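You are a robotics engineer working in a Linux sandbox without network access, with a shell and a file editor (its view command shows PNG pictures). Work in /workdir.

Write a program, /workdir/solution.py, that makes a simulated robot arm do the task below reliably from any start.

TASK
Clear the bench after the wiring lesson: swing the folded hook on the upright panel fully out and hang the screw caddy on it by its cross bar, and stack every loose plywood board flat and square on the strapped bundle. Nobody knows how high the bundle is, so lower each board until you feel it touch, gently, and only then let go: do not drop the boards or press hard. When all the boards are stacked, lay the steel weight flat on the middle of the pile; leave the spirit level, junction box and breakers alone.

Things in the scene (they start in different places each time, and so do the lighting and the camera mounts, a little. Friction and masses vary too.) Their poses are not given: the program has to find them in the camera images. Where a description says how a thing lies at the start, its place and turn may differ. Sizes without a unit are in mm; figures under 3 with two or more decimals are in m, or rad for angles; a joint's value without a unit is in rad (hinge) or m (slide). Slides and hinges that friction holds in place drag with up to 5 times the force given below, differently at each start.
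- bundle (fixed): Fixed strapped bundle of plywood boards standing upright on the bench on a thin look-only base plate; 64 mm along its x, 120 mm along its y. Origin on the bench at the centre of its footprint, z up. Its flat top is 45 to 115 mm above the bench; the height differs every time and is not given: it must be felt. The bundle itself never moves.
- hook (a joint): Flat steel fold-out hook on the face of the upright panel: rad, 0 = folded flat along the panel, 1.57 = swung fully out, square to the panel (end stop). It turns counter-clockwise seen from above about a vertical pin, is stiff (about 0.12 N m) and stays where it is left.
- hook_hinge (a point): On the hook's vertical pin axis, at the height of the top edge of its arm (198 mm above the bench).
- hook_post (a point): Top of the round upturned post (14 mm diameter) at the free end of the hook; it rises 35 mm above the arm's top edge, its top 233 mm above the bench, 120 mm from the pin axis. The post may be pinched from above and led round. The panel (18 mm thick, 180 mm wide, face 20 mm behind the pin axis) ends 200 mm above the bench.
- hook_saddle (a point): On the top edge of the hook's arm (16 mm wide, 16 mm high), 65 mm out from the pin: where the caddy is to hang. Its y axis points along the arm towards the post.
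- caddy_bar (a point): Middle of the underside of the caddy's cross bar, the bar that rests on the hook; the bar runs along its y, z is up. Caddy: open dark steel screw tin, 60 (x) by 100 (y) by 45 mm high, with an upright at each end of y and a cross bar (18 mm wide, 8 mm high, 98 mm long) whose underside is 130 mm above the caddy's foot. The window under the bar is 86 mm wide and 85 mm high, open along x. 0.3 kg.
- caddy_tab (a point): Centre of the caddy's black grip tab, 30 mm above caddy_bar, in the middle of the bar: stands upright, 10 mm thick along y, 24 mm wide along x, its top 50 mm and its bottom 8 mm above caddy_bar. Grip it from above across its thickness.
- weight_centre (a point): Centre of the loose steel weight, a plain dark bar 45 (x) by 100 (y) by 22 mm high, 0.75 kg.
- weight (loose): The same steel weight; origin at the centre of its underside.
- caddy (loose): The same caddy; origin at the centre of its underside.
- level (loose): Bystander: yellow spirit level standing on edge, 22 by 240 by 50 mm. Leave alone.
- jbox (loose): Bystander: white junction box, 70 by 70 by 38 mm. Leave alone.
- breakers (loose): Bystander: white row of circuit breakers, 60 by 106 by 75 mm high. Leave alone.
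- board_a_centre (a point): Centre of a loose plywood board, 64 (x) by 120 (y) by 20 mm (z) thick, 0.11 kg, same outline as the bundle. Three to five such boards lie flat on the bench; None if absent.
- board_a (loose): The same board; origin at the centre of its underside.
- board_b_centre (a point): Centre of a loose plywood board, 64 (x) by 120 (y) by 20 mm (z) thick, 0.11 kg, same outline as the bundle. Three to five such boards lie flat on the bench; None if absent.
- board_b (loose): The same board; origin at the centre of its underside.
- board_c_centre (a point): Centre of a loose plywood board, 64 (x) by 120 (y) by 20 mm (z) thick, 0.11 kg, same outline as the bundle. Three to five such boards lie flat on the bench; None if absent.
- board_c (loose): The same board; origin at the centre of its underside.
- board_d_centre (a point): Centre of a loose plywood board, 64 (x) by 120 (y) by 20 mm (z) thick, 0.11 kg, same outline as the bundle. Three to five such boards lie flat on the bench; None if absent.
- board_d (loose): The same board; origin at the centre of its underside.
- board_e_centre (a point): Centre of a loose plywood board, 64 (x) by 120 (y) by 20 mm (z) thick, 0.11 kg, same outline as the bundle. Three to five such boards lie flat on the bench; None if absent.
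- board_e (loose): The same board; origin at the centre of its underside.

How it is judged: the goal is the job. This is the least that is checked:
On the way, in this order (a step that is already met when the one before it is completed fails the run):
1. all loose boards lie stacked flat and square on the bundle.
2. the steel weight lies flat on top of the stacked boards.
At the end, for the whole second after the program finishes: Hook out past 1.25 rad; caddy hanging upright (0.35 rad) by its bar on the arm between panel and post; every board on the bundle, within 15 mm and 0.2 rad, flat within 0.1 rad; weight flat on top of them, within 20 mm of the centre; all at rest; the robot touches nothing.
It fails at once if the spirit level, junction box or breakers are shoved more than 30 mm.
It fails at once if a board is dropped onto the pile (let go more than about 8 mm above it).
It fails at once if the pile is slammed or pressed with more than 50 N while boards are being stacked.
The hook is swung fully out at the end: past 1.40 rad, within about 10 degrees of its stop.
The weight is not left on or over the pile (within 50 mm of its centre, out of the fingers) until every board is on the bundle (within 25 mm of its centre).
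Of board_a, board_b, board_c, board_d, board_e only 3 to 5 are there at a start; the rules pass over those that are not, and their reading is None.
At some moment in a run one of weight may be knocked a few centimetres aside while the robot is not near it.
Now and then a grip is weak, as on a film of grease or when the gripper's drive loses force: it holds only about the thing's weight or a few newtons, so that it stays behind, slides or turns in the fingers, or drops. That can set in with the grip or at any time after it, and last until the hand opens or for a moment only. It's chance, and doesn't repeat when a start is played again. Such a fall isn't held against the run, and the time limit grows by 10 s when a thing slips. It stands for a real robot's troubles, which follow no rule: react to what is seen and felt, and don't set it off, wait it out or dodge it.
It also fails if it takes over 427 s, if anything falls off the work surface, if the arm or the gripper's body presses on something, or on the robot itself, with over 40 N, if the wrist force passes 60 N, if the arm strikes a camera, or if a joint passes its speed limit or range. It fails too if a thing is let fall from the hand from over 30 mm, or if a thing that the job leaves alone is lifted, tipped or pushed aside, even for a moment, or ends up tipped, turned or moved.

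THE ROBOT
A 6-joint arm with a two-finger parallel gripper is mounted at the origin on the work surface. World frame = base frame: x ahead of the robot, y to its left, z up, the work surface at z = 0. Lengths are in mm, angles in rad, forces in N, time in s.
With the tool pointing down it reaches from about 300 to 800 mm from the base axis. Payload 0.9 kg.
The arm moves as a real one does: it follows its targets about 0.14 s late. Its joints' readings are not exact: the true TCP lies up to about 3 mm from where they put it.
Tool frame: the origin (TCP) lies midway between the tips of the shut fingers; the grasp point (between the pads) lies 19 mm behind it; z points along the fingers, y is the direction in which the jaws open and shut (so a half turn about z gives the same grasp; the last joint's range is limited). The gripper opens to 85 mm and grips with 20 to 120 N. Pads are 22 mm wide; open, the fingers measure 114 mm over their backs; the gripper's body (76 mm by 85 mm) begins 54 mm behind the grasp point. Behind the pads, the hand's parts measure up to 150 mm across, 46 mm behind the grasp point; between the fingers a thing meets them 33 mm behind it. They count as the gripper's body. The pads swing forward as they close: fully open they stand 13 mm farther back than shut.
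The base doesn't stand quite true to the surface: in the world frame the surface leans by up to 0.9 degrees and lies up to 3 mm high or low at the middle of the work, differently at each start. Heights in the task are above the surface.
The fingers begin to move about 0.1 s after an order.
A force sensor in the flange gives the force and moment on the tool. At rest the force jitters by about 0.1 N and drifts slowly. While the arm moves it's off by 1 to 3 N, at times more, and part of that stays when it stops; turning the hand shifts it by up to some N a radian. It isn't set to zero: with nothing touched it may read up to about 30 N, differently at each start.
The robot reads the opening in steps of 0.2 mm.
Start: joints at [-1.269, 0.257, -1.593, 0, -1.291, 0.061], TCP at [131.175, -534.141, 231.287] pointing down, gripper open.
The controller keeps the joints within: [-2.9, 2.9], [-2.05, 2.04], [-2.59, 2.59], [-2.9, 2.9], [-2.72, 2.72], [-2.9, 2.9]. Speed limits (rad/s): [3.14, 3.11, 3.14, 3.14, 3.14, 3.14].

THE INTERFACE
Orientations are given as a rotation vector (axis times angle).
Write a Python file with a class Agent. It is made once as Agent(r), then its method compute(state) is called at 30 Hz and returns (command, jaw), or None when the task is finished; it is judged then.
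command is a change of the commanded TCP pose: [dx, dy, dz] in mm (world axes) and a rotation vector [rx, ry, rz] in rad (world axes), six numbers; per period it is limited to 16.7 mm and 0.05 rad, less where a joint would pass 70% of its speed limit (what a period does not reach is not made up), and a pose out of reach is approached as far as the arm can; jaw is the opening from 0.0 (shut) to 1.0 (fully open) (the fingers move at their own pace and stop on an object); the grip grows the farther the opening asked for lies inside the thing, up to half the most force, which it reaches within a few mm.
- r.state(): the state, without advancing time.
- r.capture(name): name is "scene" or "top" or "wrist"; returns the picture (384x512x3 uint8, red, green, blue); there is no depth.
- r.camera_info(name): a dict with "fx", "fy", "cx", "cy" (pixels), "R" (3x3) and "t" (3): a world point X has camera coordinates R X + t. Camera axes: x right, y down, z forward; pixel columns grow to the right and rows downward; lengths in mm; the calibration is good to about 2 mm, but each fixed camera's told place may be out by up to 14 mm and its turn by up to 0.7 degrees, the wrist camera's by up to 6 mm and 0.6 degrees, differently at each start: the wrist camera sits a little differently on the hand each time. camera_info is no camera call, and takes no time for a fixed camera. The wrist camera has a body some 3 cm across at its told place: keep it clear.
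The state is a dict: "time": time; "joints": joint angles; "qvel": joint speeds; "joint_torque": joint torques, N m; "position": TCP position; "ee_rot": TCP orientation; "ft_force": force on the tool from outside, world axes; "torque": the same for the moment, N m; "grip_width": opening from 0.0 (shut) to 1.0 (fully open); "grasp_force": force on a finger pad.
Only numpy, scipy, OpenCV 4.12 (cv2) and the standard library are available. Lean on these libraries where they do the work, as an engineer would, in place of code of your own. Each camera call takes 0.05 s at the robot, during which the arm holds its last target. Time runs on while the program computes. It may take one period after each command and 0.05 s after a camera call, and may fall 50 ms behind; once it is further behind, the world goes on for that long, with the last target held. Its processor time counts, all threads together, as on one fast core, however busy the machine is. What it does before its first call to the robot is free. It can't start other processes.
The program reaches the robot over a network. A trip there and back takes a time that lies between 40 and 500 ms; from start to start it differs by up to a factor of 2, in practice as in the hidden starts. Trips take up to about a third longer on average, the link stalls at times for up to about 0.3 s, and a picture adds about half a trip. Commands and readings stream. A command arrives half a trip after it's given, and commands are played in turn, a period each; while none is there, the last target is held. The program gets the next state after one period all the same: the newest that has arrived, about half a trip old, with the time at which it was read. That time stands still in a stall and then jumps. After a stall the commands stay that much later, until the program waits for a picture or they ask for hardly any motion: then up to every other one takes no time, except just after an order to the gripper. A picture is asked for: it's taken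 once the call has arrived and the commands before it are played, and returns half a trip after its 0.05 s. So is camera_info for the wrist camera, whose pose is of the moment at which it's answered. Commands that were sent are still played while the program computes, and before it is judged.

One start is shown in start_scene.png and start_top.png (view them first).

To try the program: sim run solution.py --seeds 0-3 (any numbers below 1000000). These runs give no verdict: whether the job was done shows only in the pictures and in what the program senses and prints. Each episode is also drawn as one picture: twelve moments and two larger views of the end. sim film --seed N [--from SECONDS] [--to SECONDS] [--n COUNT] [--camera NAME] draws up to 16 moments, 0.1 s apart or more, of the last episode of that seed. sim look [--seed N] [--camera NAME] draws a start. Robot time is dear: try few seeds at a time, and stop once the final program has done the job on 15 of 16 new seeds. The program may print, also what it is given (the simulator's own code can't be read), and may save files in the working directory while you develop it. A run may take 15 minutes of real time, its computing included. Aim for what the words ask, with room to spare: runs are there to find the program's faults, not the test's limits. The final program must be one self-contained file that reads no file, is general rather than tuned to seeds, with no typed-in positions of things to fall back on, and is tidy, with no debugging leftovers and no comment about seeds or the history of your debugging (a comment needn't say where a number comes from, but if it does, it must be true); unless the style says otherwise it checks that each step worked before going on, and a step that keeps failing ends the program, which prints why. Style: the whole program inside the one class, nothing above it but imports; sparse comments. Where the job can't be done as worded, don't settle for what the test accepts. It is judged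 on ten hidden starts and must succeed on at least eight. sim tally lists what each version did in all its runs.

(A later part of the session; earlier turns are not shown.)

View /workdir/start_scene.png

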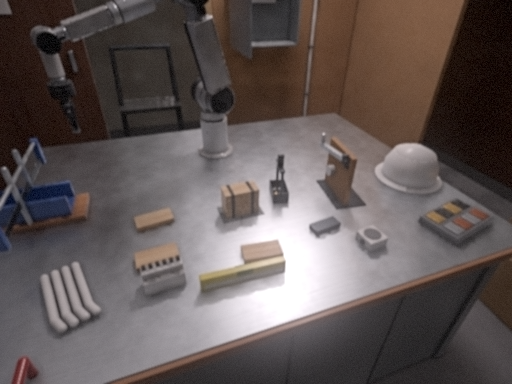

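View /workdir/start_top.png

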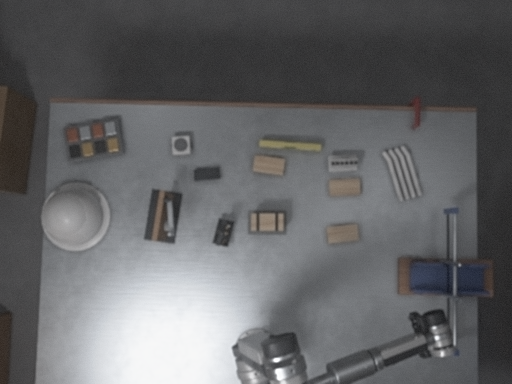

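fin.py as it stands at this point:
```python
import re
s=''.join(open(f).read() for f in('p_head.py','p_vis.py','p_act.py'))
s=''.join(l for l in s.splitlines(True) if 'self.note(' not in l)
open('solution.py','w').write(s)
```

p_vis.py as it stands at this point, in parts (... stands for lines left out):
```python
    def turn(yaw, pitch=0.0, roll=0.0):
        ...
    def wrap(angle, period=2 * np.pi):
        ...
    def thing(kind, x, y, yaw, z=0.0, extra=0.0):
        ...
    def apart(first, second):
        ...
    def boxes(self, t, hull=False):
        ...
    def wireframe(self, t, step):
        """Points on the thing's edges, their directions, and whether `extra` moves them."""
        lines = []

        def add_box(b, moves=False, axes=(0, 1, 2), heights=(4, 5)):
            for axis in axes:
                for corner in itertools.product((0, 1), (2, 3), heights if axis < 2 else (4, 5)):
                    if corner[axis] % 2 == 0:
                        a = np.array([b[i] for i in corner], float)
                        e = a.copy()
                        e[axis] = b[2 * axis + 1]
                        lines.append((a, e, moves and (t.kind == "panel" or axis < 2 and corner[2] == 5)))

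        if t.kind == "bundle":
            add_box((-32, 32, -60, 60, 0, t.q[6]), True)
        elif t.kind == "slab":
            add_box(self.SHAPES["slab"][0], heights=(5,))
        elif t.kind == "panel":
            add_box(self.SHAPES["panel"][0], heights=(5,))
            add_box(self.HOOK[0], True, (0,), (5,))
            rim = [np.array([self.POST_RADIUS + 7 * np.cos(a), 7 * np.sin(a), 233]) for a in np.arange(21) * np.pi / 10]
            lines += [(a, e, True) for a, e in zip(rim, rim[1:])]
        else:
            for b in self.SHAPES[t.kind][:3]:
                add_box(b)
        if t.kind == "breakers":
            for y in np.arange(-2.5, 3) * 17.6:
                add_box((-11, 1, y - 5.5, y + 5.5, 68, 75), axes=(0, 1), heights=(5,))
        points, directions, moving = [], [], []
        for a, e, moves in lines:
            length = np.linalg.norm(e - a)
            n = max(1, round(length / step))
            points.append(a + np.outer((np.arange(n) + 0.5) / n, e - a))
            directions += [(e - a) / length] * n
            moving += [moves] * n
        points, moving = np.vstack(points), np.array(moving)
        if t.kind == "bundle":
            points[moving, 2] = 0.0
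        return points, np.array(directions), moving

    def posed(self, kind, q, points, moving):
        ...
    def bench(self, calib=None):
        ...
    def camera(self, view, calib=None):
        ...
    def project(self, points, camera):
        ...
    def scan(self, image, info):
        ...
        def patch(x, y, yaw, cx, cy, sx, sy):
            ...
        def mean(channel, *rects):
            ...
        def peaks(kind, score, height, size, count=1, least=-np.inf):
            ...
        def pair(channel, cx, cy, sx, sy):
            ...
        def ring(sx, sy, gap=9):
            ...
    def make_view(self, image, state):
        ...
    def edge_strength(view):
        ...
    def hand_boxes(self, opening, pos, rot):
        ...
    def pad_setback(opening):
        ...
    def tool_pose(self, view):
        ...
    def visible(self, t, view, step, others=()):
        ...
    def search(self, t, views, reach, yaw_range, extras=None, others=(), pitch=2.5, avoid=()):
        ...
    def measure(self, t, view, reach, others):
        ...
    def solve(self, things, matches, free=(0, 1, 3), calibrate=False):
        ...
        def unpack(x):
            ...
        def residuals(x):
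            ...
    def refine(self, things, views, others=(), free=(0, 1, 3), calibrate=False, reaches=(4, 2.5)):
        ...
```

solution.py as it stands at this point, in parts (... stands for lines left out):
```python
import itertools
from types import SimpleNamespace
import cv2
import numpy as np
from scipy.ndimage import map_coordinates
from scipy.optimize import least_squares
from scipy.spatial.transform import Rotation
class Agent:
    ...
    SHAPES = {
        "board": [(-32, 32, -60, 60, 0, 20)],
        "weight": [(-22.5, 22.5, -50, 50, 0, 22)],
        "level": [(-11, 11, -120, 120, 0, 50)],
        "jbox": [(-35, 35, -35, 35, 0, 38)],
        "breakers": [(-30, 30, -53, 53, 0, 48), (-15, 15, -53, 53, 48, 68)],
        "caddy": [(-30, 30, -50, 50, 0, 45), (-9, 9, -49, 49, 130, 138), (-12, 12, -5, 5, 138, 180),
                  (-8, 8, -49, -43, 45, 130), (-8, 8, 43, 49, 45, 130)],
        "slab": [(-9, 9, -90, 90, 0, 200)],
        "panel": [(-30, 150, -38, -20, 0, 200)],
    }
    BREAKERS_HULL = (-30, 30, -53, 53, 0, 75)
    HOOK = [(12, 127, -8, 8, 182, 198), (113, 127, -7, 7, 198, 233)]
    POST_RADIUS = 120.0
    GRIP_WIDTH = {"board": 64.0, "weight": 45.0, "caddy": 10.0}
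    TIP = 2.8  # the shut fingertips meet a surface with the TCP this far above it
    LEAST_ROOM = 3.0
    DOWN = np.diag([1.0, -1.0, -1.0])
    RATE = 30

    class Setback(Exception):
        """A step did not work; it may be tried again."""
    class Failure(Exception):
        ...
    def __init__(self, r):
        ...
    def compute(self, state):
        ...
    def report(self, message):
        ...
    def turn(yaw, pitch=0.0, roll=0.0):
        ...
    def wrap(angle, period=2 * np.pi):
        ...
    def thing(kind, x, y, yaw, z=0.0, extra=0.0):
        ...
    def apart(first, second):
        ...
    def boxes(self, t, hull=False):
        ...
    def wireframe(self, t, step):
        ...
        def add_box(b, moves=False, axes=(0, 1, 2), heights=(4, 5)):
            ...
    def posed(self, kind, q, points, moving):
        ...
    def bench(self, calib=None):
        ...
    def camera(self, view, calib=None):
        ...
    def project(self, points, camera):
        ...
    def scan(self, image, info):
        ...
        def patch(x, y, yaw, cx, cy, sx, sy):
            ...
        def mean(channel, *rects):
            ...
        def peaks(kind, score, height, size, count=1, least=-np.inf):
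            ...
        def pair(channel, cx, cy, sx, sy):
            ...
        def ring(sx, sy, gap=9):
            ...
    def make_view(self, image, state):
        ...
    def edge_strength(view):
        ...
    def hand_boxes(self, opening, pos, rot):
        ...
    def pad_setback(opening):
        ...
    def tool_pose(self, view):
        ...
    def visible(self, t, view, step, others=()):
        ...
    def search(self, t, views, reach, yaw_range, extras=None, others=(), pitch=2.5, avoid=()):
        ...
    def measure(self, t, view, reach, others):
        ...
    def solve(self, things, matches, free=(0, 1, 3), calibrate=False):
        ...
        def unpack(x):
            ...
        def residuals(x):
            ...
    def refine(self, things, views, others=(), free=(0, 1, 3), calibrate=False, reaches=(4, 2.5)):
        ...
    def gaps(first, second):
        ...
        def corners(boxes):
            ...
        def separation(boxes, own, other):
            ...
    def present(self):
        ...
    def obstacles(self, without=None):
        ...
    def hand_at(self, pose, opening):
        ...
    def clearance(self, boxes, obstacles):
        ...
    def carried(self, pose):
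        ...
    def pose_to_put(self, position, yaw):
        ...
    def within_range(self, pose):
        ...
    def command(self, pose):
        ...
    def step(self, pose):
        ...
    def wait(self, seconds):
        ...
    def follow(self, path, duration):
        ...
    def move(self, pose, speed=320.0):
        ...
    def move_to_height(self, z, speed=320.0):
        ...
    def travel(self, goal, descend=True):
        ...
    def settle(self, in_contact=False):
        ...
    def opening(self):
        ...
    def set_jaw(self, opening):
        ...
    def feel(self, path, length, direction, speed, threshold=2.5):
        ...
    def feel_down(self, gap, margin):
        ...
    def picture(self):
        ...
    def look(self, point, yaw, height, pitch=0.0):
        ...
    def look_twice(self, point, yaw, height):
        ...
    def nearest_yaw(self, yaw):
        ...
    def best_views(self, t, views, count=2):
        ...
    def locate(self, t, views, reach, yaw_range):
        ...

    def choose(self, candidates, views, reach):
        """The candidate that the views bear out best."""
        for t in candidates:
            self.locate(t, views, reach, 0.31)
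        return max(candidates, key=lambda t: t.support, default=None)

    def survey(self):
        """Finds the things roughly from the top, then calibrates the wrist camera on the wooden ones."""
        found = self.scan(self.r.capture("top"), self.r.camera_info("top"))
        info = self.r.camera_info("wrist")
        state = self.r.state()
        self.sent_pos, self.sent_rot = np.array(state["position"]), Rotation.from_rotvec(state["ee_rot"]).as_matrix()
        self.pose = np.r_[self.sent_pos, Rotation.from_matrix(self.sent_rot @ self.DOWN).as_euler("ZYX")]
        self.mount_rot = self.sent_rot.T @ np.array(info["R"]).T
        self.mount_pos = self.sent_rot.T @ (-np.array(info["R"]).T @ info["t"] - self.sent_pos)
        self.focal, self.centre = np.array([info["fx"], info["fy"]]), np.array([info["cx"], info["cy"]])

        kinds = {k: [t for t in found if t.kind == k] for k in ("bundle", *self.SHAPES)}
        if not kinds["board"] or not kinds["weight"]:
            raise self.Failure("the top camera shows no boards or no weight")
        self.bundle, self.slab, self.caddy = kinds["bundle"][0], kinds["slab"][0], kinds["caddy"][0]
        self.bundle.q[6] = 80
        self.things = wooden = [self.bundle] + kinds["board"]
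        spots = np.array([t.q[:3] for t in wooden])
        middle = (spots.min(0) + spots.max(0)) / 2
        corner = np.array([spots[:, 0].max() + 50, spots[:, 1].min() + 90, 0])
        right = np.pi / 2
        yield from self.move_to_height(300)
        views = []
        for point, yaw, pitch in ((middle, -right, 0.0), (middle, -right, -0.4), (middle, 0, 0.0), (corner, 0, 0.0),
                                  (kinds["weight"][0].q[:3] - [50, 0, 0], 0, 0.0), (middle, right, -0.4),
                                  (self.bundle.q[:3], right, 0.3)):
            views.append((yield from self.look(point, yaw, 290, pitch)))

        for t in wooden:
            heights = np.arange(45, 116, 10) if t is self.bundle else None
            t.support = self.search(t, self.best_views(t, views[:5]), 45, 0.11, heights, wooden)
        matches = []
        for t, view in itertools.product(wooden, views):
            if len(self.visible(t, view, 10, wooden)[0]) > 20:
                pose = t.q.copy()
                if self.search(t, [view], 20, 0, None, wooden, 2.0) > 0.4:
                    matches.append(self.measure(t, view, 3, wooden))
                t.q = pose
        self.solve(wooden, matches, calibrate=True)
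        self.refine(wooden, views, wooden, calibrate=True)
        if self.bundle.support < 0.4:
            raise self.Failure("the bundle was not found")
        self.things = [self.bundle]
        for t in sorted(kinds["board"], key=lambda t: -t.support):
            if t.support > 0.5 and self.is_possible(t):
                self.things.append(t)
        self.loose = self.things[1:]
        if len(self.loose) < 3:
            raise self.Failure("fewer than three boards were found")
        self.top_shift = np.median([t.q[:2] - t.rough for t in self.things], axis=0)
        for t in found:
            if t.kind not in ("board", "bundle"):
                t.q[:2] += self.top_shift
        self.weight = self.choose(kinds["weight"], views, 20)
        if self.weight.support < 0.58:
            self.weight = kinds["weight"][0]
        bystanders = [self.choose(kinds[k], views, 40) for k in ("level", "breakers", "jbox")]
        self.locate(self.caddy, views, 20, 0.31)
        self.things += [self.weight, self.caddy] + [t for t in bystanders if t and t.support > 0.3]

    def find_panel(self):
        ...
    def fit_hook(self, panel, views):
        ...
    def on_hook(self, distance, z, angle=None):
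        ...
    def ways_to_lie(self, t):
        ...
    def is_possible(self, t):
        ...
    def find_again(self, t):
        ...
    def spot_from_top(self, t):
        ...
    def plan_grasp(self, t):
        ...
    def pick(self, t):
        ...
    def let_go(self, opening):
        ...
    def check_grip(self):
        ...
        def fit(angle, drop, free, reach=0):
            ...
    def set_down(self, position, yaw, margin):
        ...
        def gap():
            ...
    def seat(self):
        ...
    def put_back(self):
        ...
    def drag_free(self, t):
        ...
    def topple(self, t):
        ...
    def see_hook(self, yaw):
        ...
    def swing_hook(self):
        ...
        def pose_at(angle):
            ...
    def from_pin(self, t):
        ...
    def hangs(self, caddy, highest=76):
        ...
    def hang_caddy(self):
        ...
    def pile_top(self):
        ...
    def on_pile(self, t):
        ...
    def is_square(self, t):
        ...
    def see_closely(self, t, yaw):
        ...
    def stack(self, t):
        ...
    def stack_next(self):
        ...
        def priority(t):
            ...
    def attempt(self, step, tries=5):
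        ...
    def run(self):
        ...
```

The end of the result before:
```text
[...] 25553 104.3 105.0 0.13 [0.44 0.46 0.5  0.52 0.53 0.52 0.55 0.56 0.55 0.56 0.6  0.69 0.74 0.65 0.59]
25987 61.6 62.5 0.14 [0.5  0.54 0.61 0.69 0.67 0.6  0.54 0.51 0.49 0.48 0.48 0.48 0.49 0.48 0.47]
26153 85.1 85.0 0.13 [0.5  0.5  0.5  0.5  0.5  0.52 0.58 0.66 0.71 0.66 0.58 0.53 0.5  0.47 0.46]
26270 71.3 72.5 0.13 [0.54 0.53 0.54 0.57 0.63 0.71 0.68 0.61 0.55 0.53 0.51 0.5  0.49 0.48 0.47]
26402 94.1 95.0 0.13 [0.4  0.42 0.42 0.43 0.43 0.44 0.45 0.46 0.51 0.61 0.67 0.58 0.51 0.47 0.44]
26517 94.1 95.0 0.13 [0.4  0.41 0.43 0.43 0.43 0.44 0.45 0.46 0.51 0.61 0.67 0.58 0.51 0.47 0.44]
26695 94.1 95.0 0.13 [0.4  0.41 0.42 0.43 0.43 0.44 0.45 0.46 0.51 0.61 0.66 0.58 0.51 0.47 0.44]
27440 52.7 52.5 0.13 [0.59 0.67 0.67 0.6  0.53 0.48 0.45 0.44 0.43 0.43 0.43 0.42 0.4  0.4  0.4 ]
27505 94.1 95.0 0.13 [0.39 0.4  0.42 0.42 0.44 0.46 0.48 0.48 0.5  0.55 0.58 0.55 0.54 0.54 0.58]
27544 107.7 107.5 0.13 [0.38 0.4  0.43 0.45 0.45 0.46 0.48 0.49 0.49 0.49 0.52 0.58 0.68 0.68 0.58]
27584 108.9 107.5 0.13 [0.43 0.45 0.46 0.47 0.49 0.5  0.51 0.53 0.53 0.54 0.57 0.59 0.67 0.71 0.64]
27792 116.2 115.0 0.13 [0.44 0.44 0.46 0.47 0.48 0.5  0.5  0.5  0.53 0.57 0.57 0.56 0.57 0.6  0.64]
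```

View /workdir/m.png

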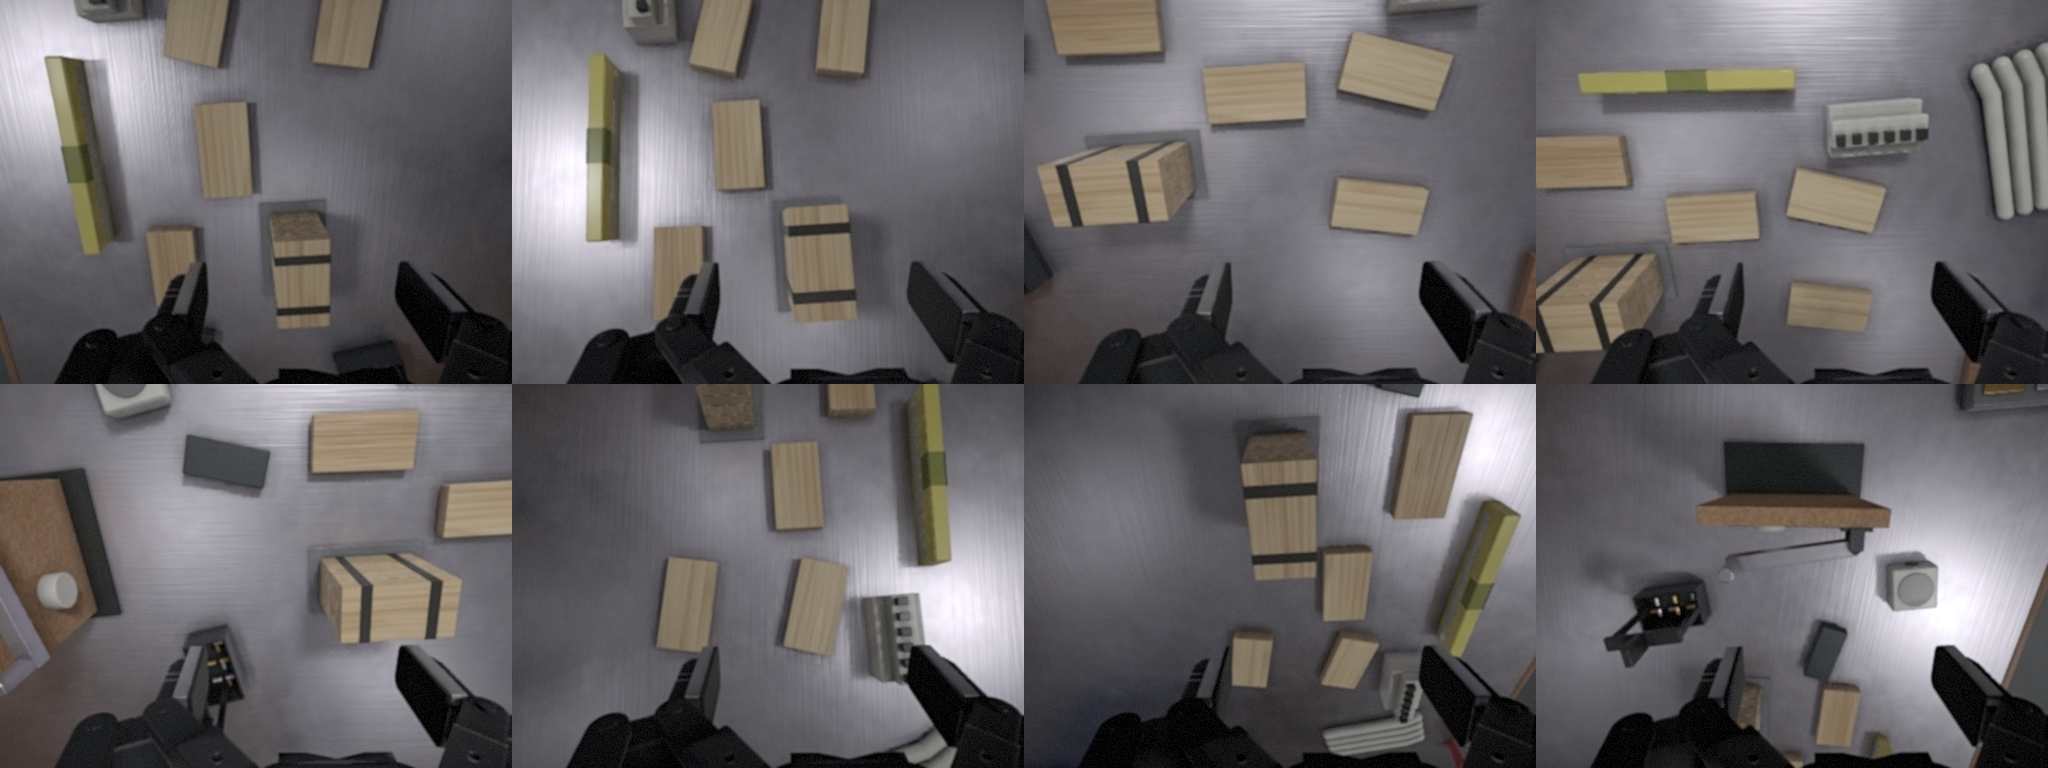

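```bash
cd /workdir && cat > st.py <<'E'
import pickle,glob,numpy as np,cv2
from scipy.ndimage import map_coordinates
from solution import Agent
np.set_printoptions(precision=1,suppress=True,linewidth=220)
for f in sorted(glob.glob('d/run_*'))[1:13]:
    log,notes,pics,raw,keep=pickle.load(open(f,'rb'))
    a=Agent(None); a.__dict__.update(keep)
    b=[t for t in keep['things'] if t.kind=='bundle'][0]
    im,st,c=raw[6]; v=a.make_view(im,st)
    y=np.arange(-55,55,.1); P=np.c_[0*y,y,0*y+b.q[6]]@a.turn(b.q[3]).T+b.q[:3]
    px=a.project(P,a.camera(v)); g=map_coordinates(im[...,0].astype(float),[px[:,1],px[:,0]],order=1)
    d=g<(g.min()+np.median(g))/2
    print(round(b.q[6]),y[1:][d[1:]!=d[:-1]])
E
python3 st.py; cat ed.py; sed -n 690,735p p_act.py; grep -n "def survey" p_act.py
```

```text
50 [-40.8 -30.   29.5  40.7]
111 [-40.  -28.9  30.1  40.8]
111 [-40.4 -30.2  29.1  41. ]
104 [-41.  -29.9  29.3  40.6]
62 [-41.2 -30.1  28.9  40.5]
85 [-40.5 -28.9  29.7  41.4]
71 [-41.7 -30.2  29.   40.7]
94 [-41.7 -30.2  28.8  40.4]
94 [-41.6 -30.2  28.9  40.3]
94 [-41.6 -30.2  28.9  40.4]
53 [-40.7 -29.4  30.1  40.9]
94 [-28.7 -16.1  48.1]
class F:
    def __init__(s,n): s.n=n; s.s=open(n).read()
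    def rep(s,a,b):
        assert a in s.s,a
        s.s=s.s.replace(a,b); open(s.n,'w').write(s.s)
    def cut(s,a,b,new):
        i=s.s.index(a); j=s.s.index(b,i) if b else len(s.s); s.s=s.s[:i]+new+s.s[j:]; open(s.n,'w').write(s.s)
h,v,a=F('p_head.py'),F('p_vis.py'),F('p_act.py')
            place = np.r_[self.bundle.q[:2], self.pile_top() + offset]
            yield from self.move_to_height(max(self.pose[2], self.pose_to_put(place + [0, 0, 18], t.q[3])[2]), 200)
            yield from self.check_grip()
            yield from self.travel(self.pose_to_put(place + [0, 0, 18], self.bundle.q[3]))
            self.felt.append(offset + (yield from self.set_down(place, self.bundle.q[3], 4 if self.felt else 6)))
            t.q[2:6], t.lost = (self.pile_top(), t.q[3], 0, 0), False
            yield from self.see_closely(t, self.pose[3])
            if not self.is_square(t):
                raise self.Setback(f"the {t.kind} does not lie square on the pile")
        self.stacked.append(t)
        self.report(f"{t.kind} on the pile, {self.apart(t, self.bundle):.1f} mm off centre")
        self.loose = [o for o in self.loose if o is not t]

    def stack_next(self):
        """Takes the boards with room round them first, the nearest before the pile grows; the weight last."""
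        def priority(t):
            if t.lost or t.q[2] > 3:
                return 100 + t.q[2] + 1000 * t.lost
            return min(self.plan_grasp(t).room, 5) - self.apart(t, self.bundle) / 200

        yield from self.stack(max(self.loose, key=priority) if self.loose else self.weight)

    def attempt(self, step, tries=5):
        for _ in range(tries):
            try:
                if self.held:
                    yield from self.put_back()
                yield from step()
                return
            except self.Setback as trouble:
                reason = trouble
                self.report(reason)
            if not self.held:
                yield from self.move_to_height(self.pose[2] + 50, 100)
        raise self.Failure(f"{reason} ({tries} tries)")

    def run(self):
        yield from self.attempt(self.survey, 2)
        self.note('survey', self.calib * [1, 1, 1, 57, 57, 57, 1, 57, 57], self.bundle.q, ' '.join(f'{t.kind}:{t.support:.2f}' for t in self.things))
        for step in (self.find_panel, self.swing_hook, self.hang_caddy):
            yield from self.attempt(step)
        while not any(t is self.weight for t in self.stacked):
            yield from self.attempt(self.stack_next)
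        self.report(f"done: hook out, caddy hung, {len(self.stacked) - 1} boards and the weight stacked")
214:    def survey(self):
```

```bash
cd /workdir && cp p_act.py p_act.bak && cp p_vis.py p_vis.bak && cat > e.py <<'E'
from ed import *
v.rep('''            add_box((-32, 32, -60, 60, 0, t.q[6]), True)
''','''            add_box((-32, 32, -60, 60, 0, t.q[6]), True)
            for strap in (-35.3, 35.3):
                add_box((-32, 32, strap - 5.6, strap + 5.6, 0, t.q[6]), True, (0, 2), (5,))
''')
a.cut('''        for t in wooden:
            heights''','''        if self.bundle.support < 0.4:''','''        self.calibrate(kinds["board"], views)
''')
a.rep('''    def survey(self):''','''    def calibrate(self, boards, views):
        """Fits the camera's mount and the bench to the boards, whose size is known, then adds the bundle."""
        wooden, matches = boards + [self.bundle], []
        for t in boards:
            self.search(t, self.best_views(t, views[:5]), 45, 0.11, others=boards)
            for view in views:
                pose = t.q.copy()
                if len(self.visible(t, view, 10, wooden)[0]) > 20 and self.search(t, [view], 20, 0, None, wooden, 2) > 0.4:
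                    matches.append(self.measure(t, view, 3, wooden))
                t.q = pose
        self.solve(boards, matches, calibrate=True)
        self.refine(boards, views, wooden, calibrate=True)
        heights = np.arange(self.LOWEST_BUNDLE, self.HIGHEST_BUNDLE + 6, 5)
        self.search(self.bundle, self.best_views(self.bundle, views, 4), 40, 0.11, heights)
        self.refine([self.bundle], views, wooden)
        self.refine(wooden, views, wooden, calibrate=True)

    def survey(self):''')
h.rep('''    POST_RADIUS = 120.0
''','''    POST_RADIUS = 120.0
    LOWEST_BUNDLE, HIGHEST_BUNDLE = 45.0, 115.0
''')
E
python3 e.py; python3 fin.py; cat > cal.py <<'E'
import pickle,glob,numpy as np,time,copy,sys
from solution import Agent
from multiprocessing import Pool
import cv2; cv2.setNumThreads(1)
np.set_printoptions(precision=2,suppress=True,linewidth=220)
def job(x):
    f,k=x
    log,notes,pics,raw,keep=pickle.load(open(f,'rb'))
    rng=np.random.default_rng(k)
    a=Agent(None); a.__dict__.update(keep); a.calib=np.zeros(9)
    # board start poses: first 'see' is unknown, so refind them from the saved calibration
    views=[a.make_view(im,st) for im,st,c in raw[:7]]
    T=pickle.load(open(f.replace('run_','brd_'),'rb'))
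    sh=rng.uniform(-14,14,2)
    B=[a.thing('board',*(q[:2]+sh+rng.normal(0,3,2)),q[3]+rng.uniform(-.07,.07)) for q in T[:3+k%3]]
    b0=[t for t in keep['things'] if t.kind=='bundle'][0]
    a.bundle=a.thing('bundle',*(b0.q[:2]+sh+rng.normal(0,5,2)),b0.q[3]+rng.uniform(-.07,.07),0,80); a.things=[a.bundle]+B
    t0=time.process_time(); a.calibrate(B,views); dt=time.process_time()-t0
    return f"{f[-8:-3]} {len(B)} {dt:.1f} h {b0.q[6]:.1f} -> {a.bundle.q[6]:.1f} dxy {a.bundle.q[:2]-b0.q[:2]} sup {a.bundle.support:.2f} {np.array([t.support for t in B])} dcal {(a.calib-keep['calib'])*[1,1,1,57,57,57,1,57,57]}"
def boards(f):
    log,notes,pics,raw,keep=pickle.load(open(f,'rb'))
    a=Agent(None); a.__dict__.update(keep); views=[a.make_view(im,st) for im,st,c in raw[:7]]
    b0=[t for t in keep['things'] if t.kind=='bundle'][0]; b0.outline_only=False
    C=[]
    for x in range(380,800,60):
      for y in range(-380,200,60):
        t=a.thing('board',x,y,0); a.things=[b0]
        vs=[v for v in views if len(a.visible(t,v,10,[b0])[0])>35][:3]
        if len(vs)<2: continue
        if a.search(t,vs,33,np.pi/2,others=[b0],pitch=3)>.5:
            a.refine([t],views,[b0]); C.append(t)
    out=[]
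    for t in sorted(C,key=lambda t:-t.support):
        if t.support>.68 and all(a.apart(t,o)>60 for o in out+[b0]): out.append(t)
    pickle.dump([t.q for t in out],open(f.replace('run_','brd_'),'wb')); return len(out)
F=sorted(glob.glob('d/run_*'))
with Pool(8) as p:
    if len(sys.argv)>1: print(p.map(boards,F))
    for l in p.map(job,[(f,k) for f in F for k in range(3)]): print(l)
E
nproc; OMP_NUM_THREADS=1 python3 cal.py b
```

```text
4
[3, 3, 4, 3, 4, 3, 3, 3, 3, 3, 3, 3, 3, 4, 3, 4]
24728 3 1.9 h 50.0 -> 50.2 dxy [-0.04  0.06] sup 0.85 [0.92 0.84 0.81] dcal [ 0.3  -0.2  -0.43 -0.03  0.02 -0.    0.19 -0.04 -0.02]
24728 3 1.9 h 50.0 -> 50.1 dxy [-0.05  0.07] sup 0.85 [0.92 0.84 0.81] dcal [ 0.3  -0.21 -0.43 -0.03  0.03  0.    0.22 -0.04 -0.02]
24728 3 1.9 h 50.0 -> 50.1 dxy [-0.04  0.07] sup 0.85 [0.92 0.84 0.81] dcal [ 0.3  -0.21 -0.43 -0.03  0.03  0.    0.22 -0.04 -0.02]
25030 3 1.8 h 50.0 -> 50.2 dxy [-0.04  0.06] sup 0.85 [0.92 0.84 0.81] dcal [ 0.3  -0.2  -0.43 -0.03  0.02 -0.    0.19 -0.04 -0.02]
25030 3 1.9 h 50.0 -> 50.1 dxy [-0.05  0.07] sup 0.85 [0.92 0.84 0.81] dcal [ 0.3  -0.21 -0.43 -0.03  0.03  0.    0.22 -0.04 -0.02]
25030 3 1.9 h 50.0 -> 50.1 dxy [-0.04  0.07] sup 0.85 [0.92 0.84 0.81] dcal [ 0.3  -0.21 -0.43 -0.03  0.03  0.    0.22 -0.04 -0.02]
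25240 3 2.0 h 111.0 -> 111.0 dxy [ 0.21 -0.06] sup 0.93 [0.93 0.84 0.79] dcal [ 0.5   0.07 -0.47 -0.05 -0.   -0.04  0.37 -0.02 -0.05]
25240 4 2.6 h 111.0 -> 111.1 dxy [ 0.3  -0.04] sup 0.93 [0.92 0.84 0.79 0.75] dcal [ 0.33  0.12 -0.54 -0.03 -0.01 -0.04  0.31 -0.01 -0.11]
25240 4 2.4 h 111.0 -> 111.1 dxy [ 0.29 -0.05] sup 0.93 [0.92 0.84 0.79 0.75] dcal [ 0.33  0.12 -0.55 -0.03 -0.01 -0.04  0.32 -0.01 -0.11]
25416 3 1.8 h 110.7 -> 110.8 dxy [0.35 0.05] sup 0.91 [0.94 0.77 0.76] dcal [ 0.48 -0.06 -0.31 -0.06  0.01  0.01  0.17 -0.03 -0.14]
25416 3 1.8 h 110.7 -> 110.8 dxy [0.35 0.05] sup 0.91 [0.94 0.77 0.76] dcal [ 0.49 -0.06 -0.3  -0.06  0.01  0.01  0.17 -0.03 -0.14]
25416 3 1.8 h 110.7 -> 110.8 dxy [0.35 0.05] sup 0.91 [0.94 0.77 0.76] dcal [ 0.48 -0.06 -0.31 -0.06  0.01  0.01  0.17 -0.03 -0.14]
25553 3 1.9 h 104.3 -> 104.1 dxy [-0.04  0.01] sup 0.92 [0.87 0.84 0.84] dcal [ 0.25  0.1  -0.62 -0.02 -0.02  0.    0.58 -0.01  0.04]
25553 4 2.2 h 104.3 -> 104.3 dxy [ 0.03 -0.07] sup 0.91 [0.86 0.84 0.84 0.8 ] dcal [ 0.37  0.02 -0.35 -0.04 -0.    0.    0.17 -0.03 -0.01]
25553 4 2.4 h 104.3 -> 104.3 dxy [ 0.03 -0.06] sup 0.91 [0.86 0.84 0.84 0.8 ] dcal [ 0.37  0.02 -0.35 -0.04 -0.    0.01  0.17 -0.03 -0.01]
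25987 3 1.8 h 61.6 -> 61.5 dxy [ 0.07 -0.17] sup 0.85 [0.9  0.88 0.86] dcal [ 0.31 -0.09 -0.13 -0.02  0.01 -0.01  0.12  0.    0.02]
25987 3 1.9 h 61.6 -> 61.5 dxy [ 0.08 -0.17] sup 0.85 [0.9  0.88 0.86] dcal [ 0.31 -0.09 -0.14 -0.02  0.01 -0.01  0.12  0.01  0.02]
25987 3 1.9 h 61.6 -> 61.5 dxy [ 0.08 -0.17] sup 0.85 [0.9  0.88 0.86] dcal [ 0.31 -0.09 -0.14 -0.02  0.01 -0.01  0.12  0.    0.02]
26153 3 1.9 h 85.1 -> 85.4 dxy [-0.02 -0.02] sup 0.86 [0.94 0.78 0.76] dcal [ 0.04 -0.   -0.63  0.   -0.    0.01  0.31 -0.04 -0.03]
26153 3 2.0 h 85.1 -> 85.4 dxy [-0.02 -0.02] sup 0.86 [0.94 0.78 0.76] dcal [ 0.05  0.   -0.63  0.   -0.    0.01  0.31 -0.04 -0.03]
26153 3 1.9 h 85.1 -> 85.4 dxy [-0.02 -0.02] sup 0.86 [0.94 0.78 0.76] dcal [ 0.05  0.   -0.63  0.   -0.    0.01  0.31 -0.04 -0.03]
26270 3 1.8 h 71.3 -> 72.0 dxy [ 0.17 -0.08] sup 0.90 [0.87 0.76 0.72] dcal [ 0.4   0.13  0.18 -0.05 -0.02  0.   -0.29 -0.1  -0.02]
26270 3 1.8 h 71.3 -> 72.0 dxy [ 0.17 -0.08] sup 0.90 [0.87 0.76 0.72] dcal [ 0.41  0.12  0.18 -0.05 -0.01  0.   -0.29 -0.1  -0.02]
26270 3 1.9 h 71.3 -> 72.0 dxy [ 0.17 -0.08] sup 0.90 [0.87 0.76 0.72] dcal [ 0.41  0.12  0.18 -0.05 -0.01  0.   -0.29 -0.1  -0.02]
26402 3 1.9 h 94.1 -> 94.6 dxy [0.16 0.03] sup 0.87 [0.86 0.83 0.79] dcal [ 0.77 -0.25 -0.2  -0.09  0.02  0.02  0.05 -0.04 -0.02]
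26402 3 2.0 h 94.1 -> 94.6 dxy [0.16 0.03] sup 0.87 [0.86 0.83 0.79] dcal [ 0.77 -0.25 -0.2  -0.09  0.02  0.02  0.05 -0.04 -0.02]
26402 3 2.0 h 94.1 -> 94.6 dxy [0.16 0.03] sup 0.87 [0.86 0.83 0.79] dcal [ 0.77 -0.25 -0.2  -0.09  0.02  0.02  0.05 -0.04 -0.02]
26517 3 1.9 h 94.1 -> 94.5 dxy [0.16 0.04] sup 0.87 [0.86 0.83 0.79] dcal [ 0.7  -0.3  -0.13 -0.08  0.03  0.02 -0.   -0.04 -0.03]
26517 3 2.0 h 94.1 -> 94.5 dxy [0.16 0.04] sup 0.87 [0.86 0.83 0.79] dcal [ 0.7  -0.3  -0.13 -0.08  0.03  0.02 -0.   -0.04 -0.03]
26517 3 2.0 h 94.1 -> 94.5 dxy [0.16 0.04] sup 0.87 [0.86 0.83 0.79] dcal [ 0.7  -0.29 -0.13 -0.08  0.03  0.02  0.   -0.04 -0.03]
26695 3 1.9 h 94.1 -> 94.6 dxy [0.18 0.03] sup 0.87 [0.86 0.82 0.79] dcal [ 0.71 -0.33 -0.13 -0.08  0.03  0.02 -0.01 -0.05 -0.03]
26695 3 2.0 h 94.1 -> 94.6 dxy [0.18 0.03] sup 0.87 [0.86 0.82 0.79] dcal [ 0.71 -0.33 -0.13 -0.08  0.03  0.02 -0.01 -0.05 -0.03]
26695 3 2.1 h 94.1 -> 94.6 dxy [0.18 0.03] sup 0.87 [0.86 0.82 0.79] dcal [ 0.71 -0.33 -0.13 -0.08  0.03  0.02 -0.01 -0.05 -0.03]
27440 3 1.9 h 52.7 -> 53.0 dxy [0.03 0.15] sup 0.91 [0.87 0.78 0.77] dcal [ 0.39  0.22 -0.8  -0.04 -0.03 -0.01  0.42 -0.03  0.02]
27440 3 1.9 h 52.7 -> 53.0 dxy [0.03 0.15] sup 0.91 [0.87 0.78 0.77] dcal [ 0.39  0.22 -0.8  -0.04 -0.03 -0.01  0.42 -0.03  0.02]
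27440 3 1.8 h 52.7 -> 53.0 dxy [0.03 0.15] sup 0.91 [0.87 0.78 0.77] dcal [ 0.39  0.22 -0.8  -0.04 -0.03 -0.01  0.42 -0.03  0.02]
27505 3 2.0 h 94.1 -> 119.4 dxy [ 0.27 -0.63] sup 0.81 [0.87 0.79 0.74] dcal [ 1.    0.16 -0.3  -0.12 -0.01 -0.03  0.75  0.12  0.12]
27505 3 1.9 h 94.1 -> 119.4 dxy [ 0.27 -0.63] sup 0.81 [0.87 0.79 0.74] dcal [ 1.    0.16 -0.3  -0.12 -0.01 -0.03  0.75  0.12  0.12]
27505 3 1.9 h 94.1 -> 119.4 dxy [ 0.27 -0.63] sup 0.81 [0.87 0.79 0.74] dcal [ 1.    0.15 -0.3  -0.12 -0.01 -0.03  0.74  0.12  0.12]
27544 3 1.9 h 107.7 -> 107.3 dxy [0.24 0.07] sup 0.92 [0.95 0.91 0.83] dcal [ 0.57  0.12 -0.23 -0.06 -0.02  0.    0.69  0.03 -0.09]
27544 4 2.3 h 107.7 -> 107.9 dxy [ 0.21 -0.07] sup 0.91 [0.95 0.91 0.83 0.73] dcal [ 0.45  0.14 -0.18 -0.05 -0.02 -0.    0.04 -0.04 -0.08]
27544 4 2.2 h 107.7 -> 107.9 dxy [ 0.21 -0.07] sup 0.91 [0.95 0.91 0.83 0.73] dcal [ 0.45  0.14 -0.18 -0.05 -0.02 -0.    0.04 -0.04 -0.08]
27584 3 1.8 h 108.9 -> 109.3 dxy [0.01 0.06] sup 0.89 [0.81 0.79 0.75] dcal [ 0.55 -0.   -0.33 -0.05 -0.    0.01  0.02 -0.07  0.  ]
27584 3 1.7 h 108.9 -> 109.3 dxy [0.01 0.06] sup 0.89 [0.81 0.79 0.75] dcal [ 0.55 -0.   -0.33 -0.05 -0.    0.01  0.02 -0.07  0.  ]
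27584 3 1.8 h 108.9 -> 109.3 dxy [0.01 0.06] sup 0.89 [0.81 0.79 0.75] dcal [ 0.55  0.01 -0.33 -0.05 -0.    0.01  0.02 -0.07  0.  ]
27792 3 1.9 h 116.2 -> 118.4 dxy [ 0.05 -0.24] sup 0.81 [0.86 0.85 0.84] dcal [-0.2  -0.53 -0.1   0.02  0.07 -0.04 -0.11 -0.06 -0.13]
27792 4 2.3 h 116.2 -> 118.4 dxy [ 0.08 -0.2 ] sup 0.81 [0.86 0.86 0.84 0.76] dcal [-0.07 -0.54 -0.11  0.01  0.07 -0.03 -0.12 -0.04 -0.14]
27792 4 2.2 h 116.2 -> 118.4 dxy [ 0.08 -0.2 ] sup 0.81 [0.86 0.86 0.84 0.76] dcal [-0.07 -0.54 -0.11  0.01  0.07 -0.03 -0.13 -0.04 -0.14]
```

```bash
cd /workdir && cat > ov.py <<'E'
import pickle,glob,numpy as np,cv2
from solution import Agent
np.set_printoptions(precision=2,suppress=True,linewidth=220)
rows=[]
for f in ('d/run_1799227505.pk','d/run_1799227792.pk','d/run_1799225240.pk'):
    log,notes,pics,raw,keep=pickle.load(open(f,'rb'))
    a=Agent(None); a.__dict__.update(keep); a.calib=np.zeros(9)
    views=[a.make_view(im,st) for im,st,c in raw[:7]]
    B=[a.thing('board',*q[:2],q[3]) for q in pickle.load(open(f.replace('run_','brd_'),'rb'))]
    b0=[t for t in keep['things'] if t.kind=='bundle'][0]
    a.bundle=b=a.thing('bundle',*b0.q[:2],b0.q[3],0,80); a.things=[b]+B; a.calibrate(B,views)
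    print(b.q,b.support)
    row=[]
    for i in (0,2,4,6):
        P=a.visible(b,views[i],4,a.things)[2]; c=a.project(b.q[:3]+[0,0,60],a.camera(views[i]))
        M=np.array([[2.5,0,250-2.5*c[0]],[0,2.5,250-2.5*c[1]]]); im=cv2.warpAffine(raw[i][0][...,::-1].copy(),M,(500,500),flags=cv2.INTER_CUBIC)
        for p in P@M[:,:2].T+M[:,2]: cv2.circle(im,tuple(p.round().astype(int).tolist()),1,(0,0,255),-1)
        row.append(im)
    rows.append(np.hstack(row))
    for k in range(4): a.refine([b],views,a.things,free=(0,1,2,3)); print('  ',b.q,b.support)
cv2.imwrite('m.png',np.vstack(rows))
E
python3 ov.py
```

View /workdir/m.png

```text
[489.31   3.17   0.     3.     0.     0.   119.4 ] 0.8125334761649705
   [489.43   3.12   3.24   3.     0.     0.   116.17] 0.8201634877384196
   [489.43   3.12   3.27   3.     0.     0.   116.13] 0.820708446866485
   [489.43   3.12   3.27   3.     0.     0.   116.13] 0.820708446866485
   [489.43   3.12   3.27   3.     0.     0.   116.13] 0.820708446866485
[498.54  -2.49   0.     0.06   0.     0.   118.41] 0.8124678001030397
   [498.56  -2.5    1.8    0.06   0.     0.   116.62] 0.8122384937238494
   [498.56  -2.5    1.83   0.06   0.     0.   116.58] 0.8122384937238494
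   [498.56  -2.5    1.83   0.06   0.     0.   116.58] 0.8122384937238494
   [498.56  -2.5    1.83   0.06   0.     0.   116.58] 0.8122384937238494
[516.9   20.41   0.     3.05   0.     0.   111.13] 0.9302564102564103
   [516.96  20.37   3.23   3.05   0.     0.   107.94] 0.9344773790951638
   [516.96  20.37   3.24   3.05   0.     0.   107.92] 0.9339573582943318
   [516.96  20.37   3.24   3.05   0.     0.   107.92] 0.9339573582943318
   [516.96  20.37   3.24   3.05   0.     0.   107.92] 0.9339573582943318
```

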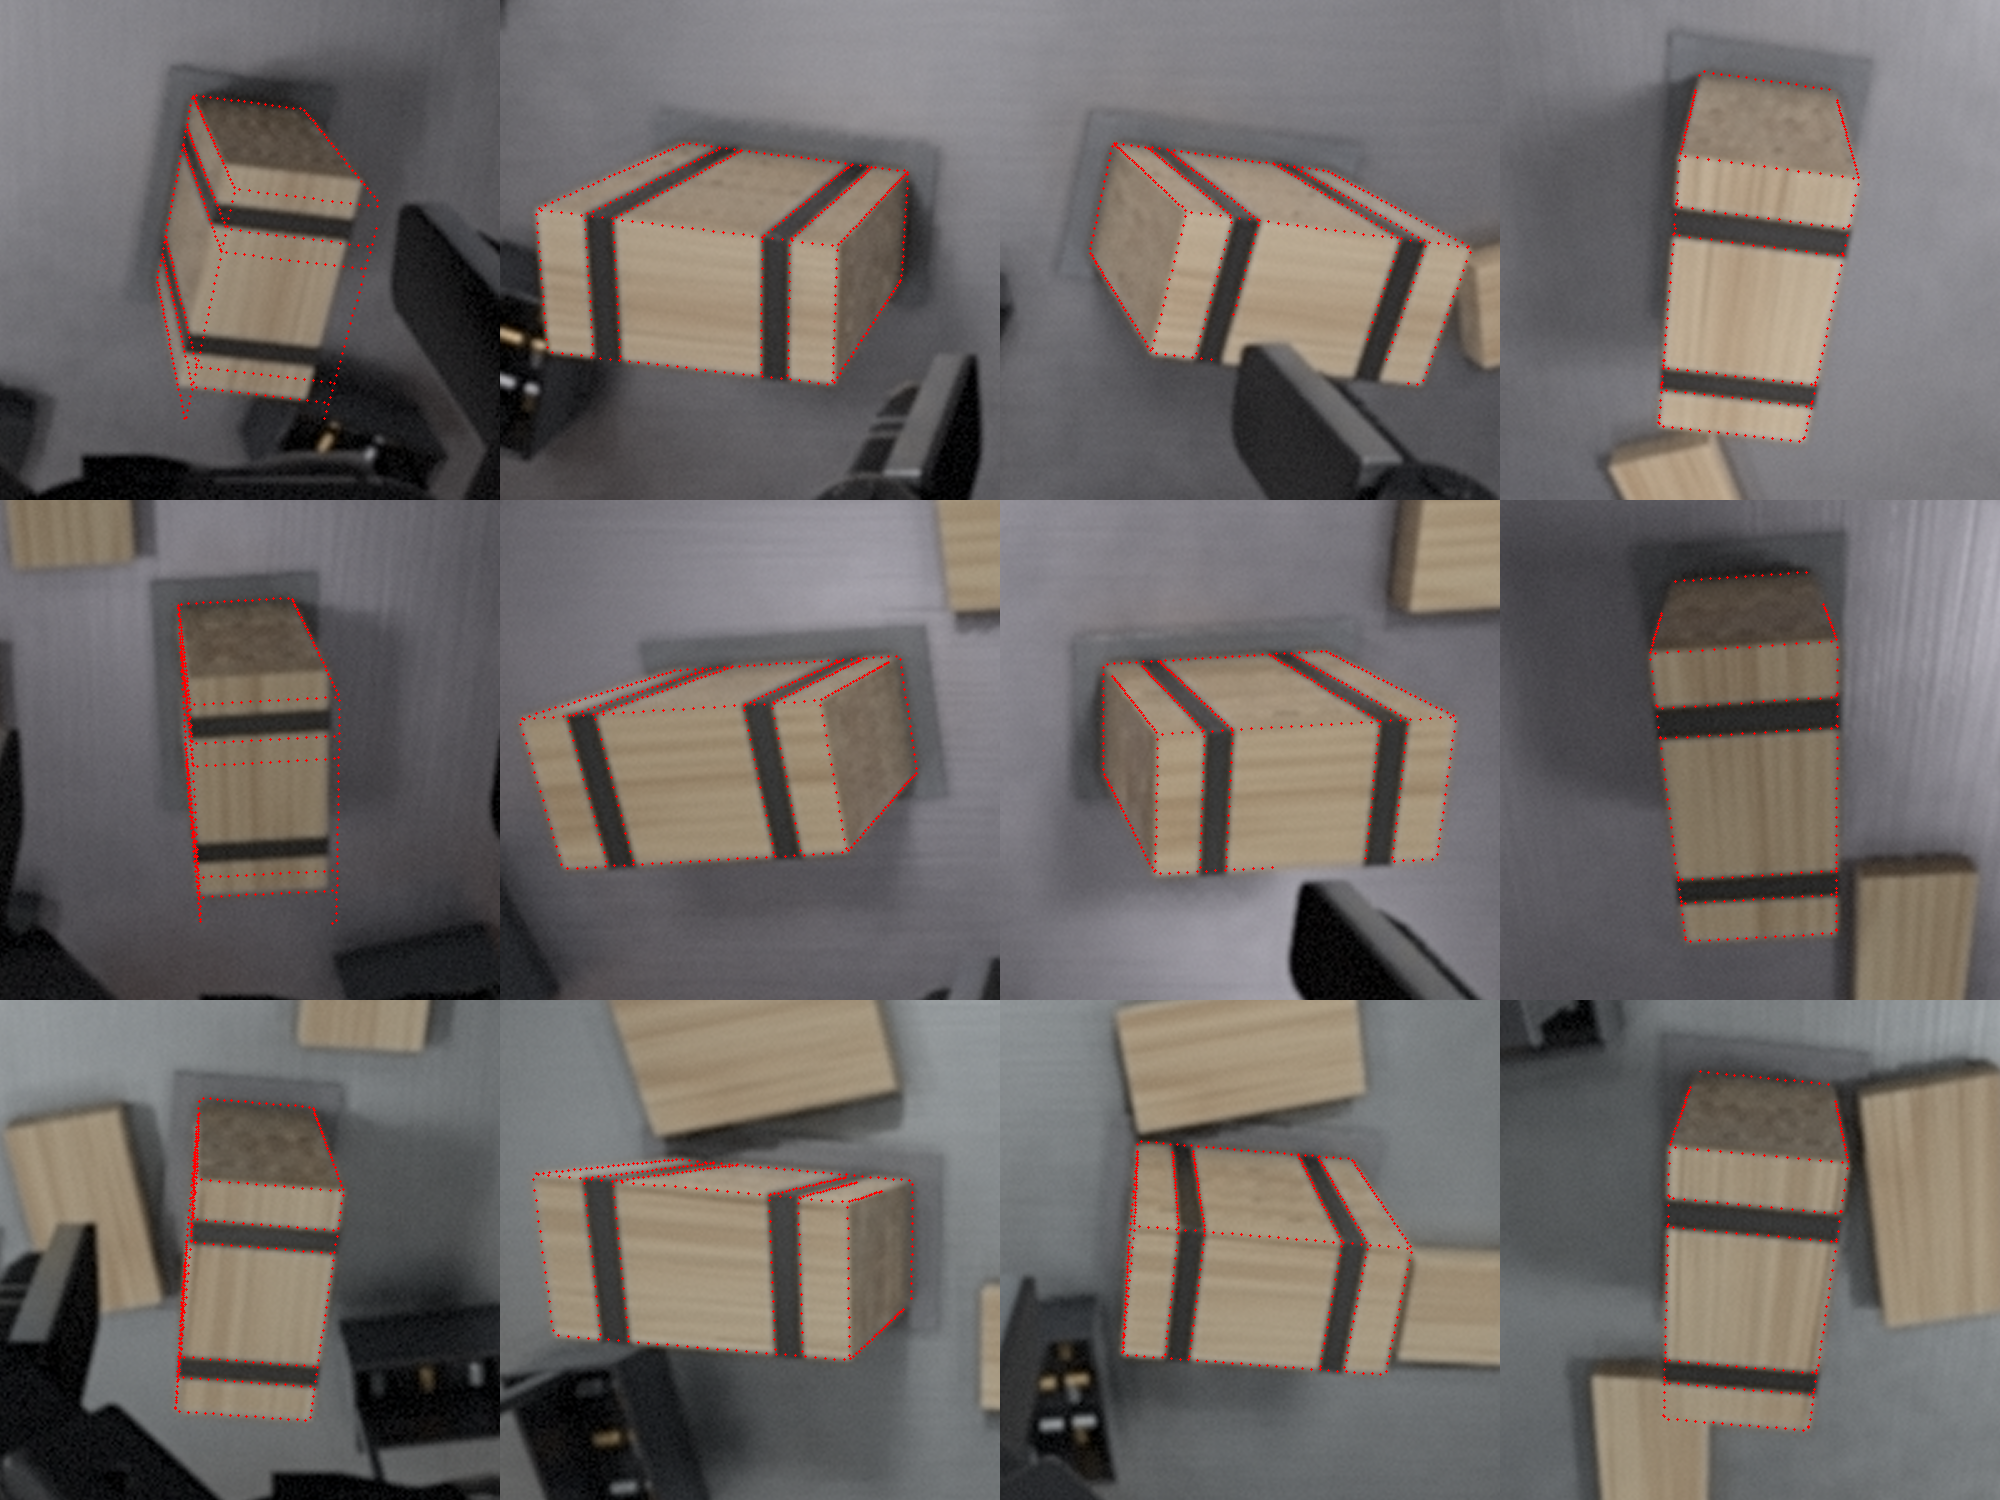

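```bash
cd /workdir && sim film --seed 210 --from 0 --to 11 --n 12; cat > ht.py <<'E'
import pickle,glob,numpy as np,cv2
from solution import Agent
np.set_printoptions(precision=1,suppress=True,linewidth=220)
for f in sorted(glob.glob('d/run_*')):
    log,notes,pics,raw,keep=pickle.load(open(f,'rb'))
    a=Agent(None); a.__dict__.update(keep)
    b=[t for t in keep['things'] if t.kind=='bundle'][0]; b.outline_only=False; q=b.q.copy(); o=[]
    for im,st,c in raw[:7]:
        v=a.make_view(im,st); b.q=q.copy()
        if len(a.visible(b,v,10)[0])<30: o.append('    -     '); continue
        a.search(b,[v],0,0,np.arange(40,126,1.)); o.append(f"{st['time']:4.1f}:{b.q[6]:4.0f} ")
    print(f[-8:-3],*o)
E
python3 ht.py
```

```text
picture: /workdir/pics/part_3_210.png
24728  8.3:  50  10.4:  52  13.6:  49      -      18.3:  49  21.6:  50  24.6:  51 
25030  8.3:  50  10.4:  52  13.6:  49      -      18.3:  49  21.6:  50  24.6:  51 
25240  8.6: 111  10.8: 111  14.1: 111  16.3: 111  19.3: 111  22.6: 102  25.8: 112 
25416  7.9: 111  10.0: 111  13.1: 111  15.2: 110  18.6: 110  22.3: 110  25.2: 110 
25553  8.0: 104  10.0: 105  12.9: 104      -      17.4: 103      -      23.7: 104 
25987  7.8:  61   9.8:  62  12.8:  61  14.7:  62  17.8:  62  21.3:  75  24.2:  63 
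26153  8.5:  86  10.4:  87  13.4:  85  15.5:  86  17.7:  85  20.8:  86  23.5:  85 
26270  8.0:  71  10.1:  73  13.1:  71  15.3:  72  18.7:  70      -      25.7:  73 
26402  8.3:  94  10.4:  95  13.4:  95  15.2:  93  18.2:  94  21.8:  92  24.9:  95 
26517  8.2:  94  10.2:  95  13.2:  94  15.1:  94  18.0:  94  21.6:  92  24.6:  95 
26695  8.2:  94  10.2:  95  13.2:  94  15.1:  94  18.1:  94  21.7:  92  24.8:  95 
27440  7.5:  53   9.4:  53  12.3:  52  14.4:  52  17.1:  51  20.4:  53  23.1:  53 
27505  8.5:  93  10.7: 107  14.0: 118  16.3: 115  19.6: 120  23.5:  95  26.8: 123 
27544  7.7: 108   9.7: 108  12.8: 108  14.8: 107  18.5: 107  21.9:  95  24.9: 108 
27584  7.9: 108   9.9: 111  13.1: 109  15.2: 110  18.6: 108      -      25.2: 109 
27792  8.2:  94  10.3: 106  13.3: 117  15.3: 120  18.3: 118  21.7:  95  24.6: 119
```

View /workdir/pics/part_3_210.png

```bash
cd /workdir && sim film --seed 210 --from 0 --to 18 --n 16 --camera top; sim --help | head -30
```

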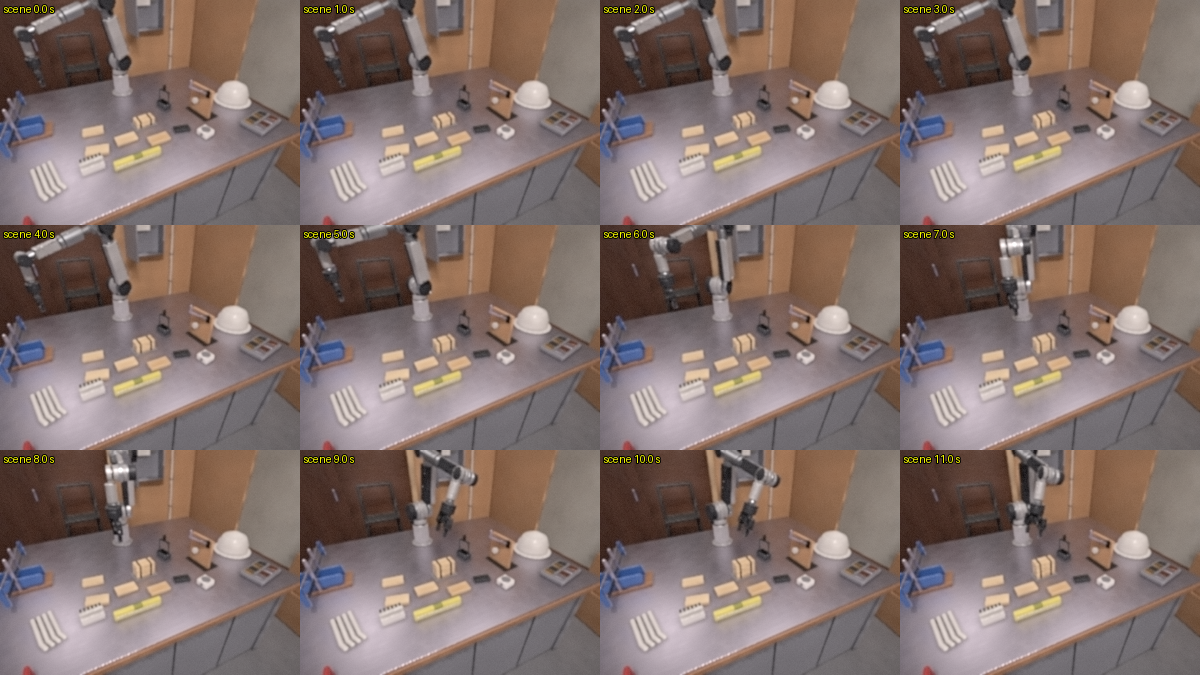

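```text
picture: /workdir/pics/part_4_210.png
usage: sim [-h] {run,look,film,tally} ...

positional arguments:
  {run,look,film,tally}

options:
  -h, --help            show this help message and exit
```

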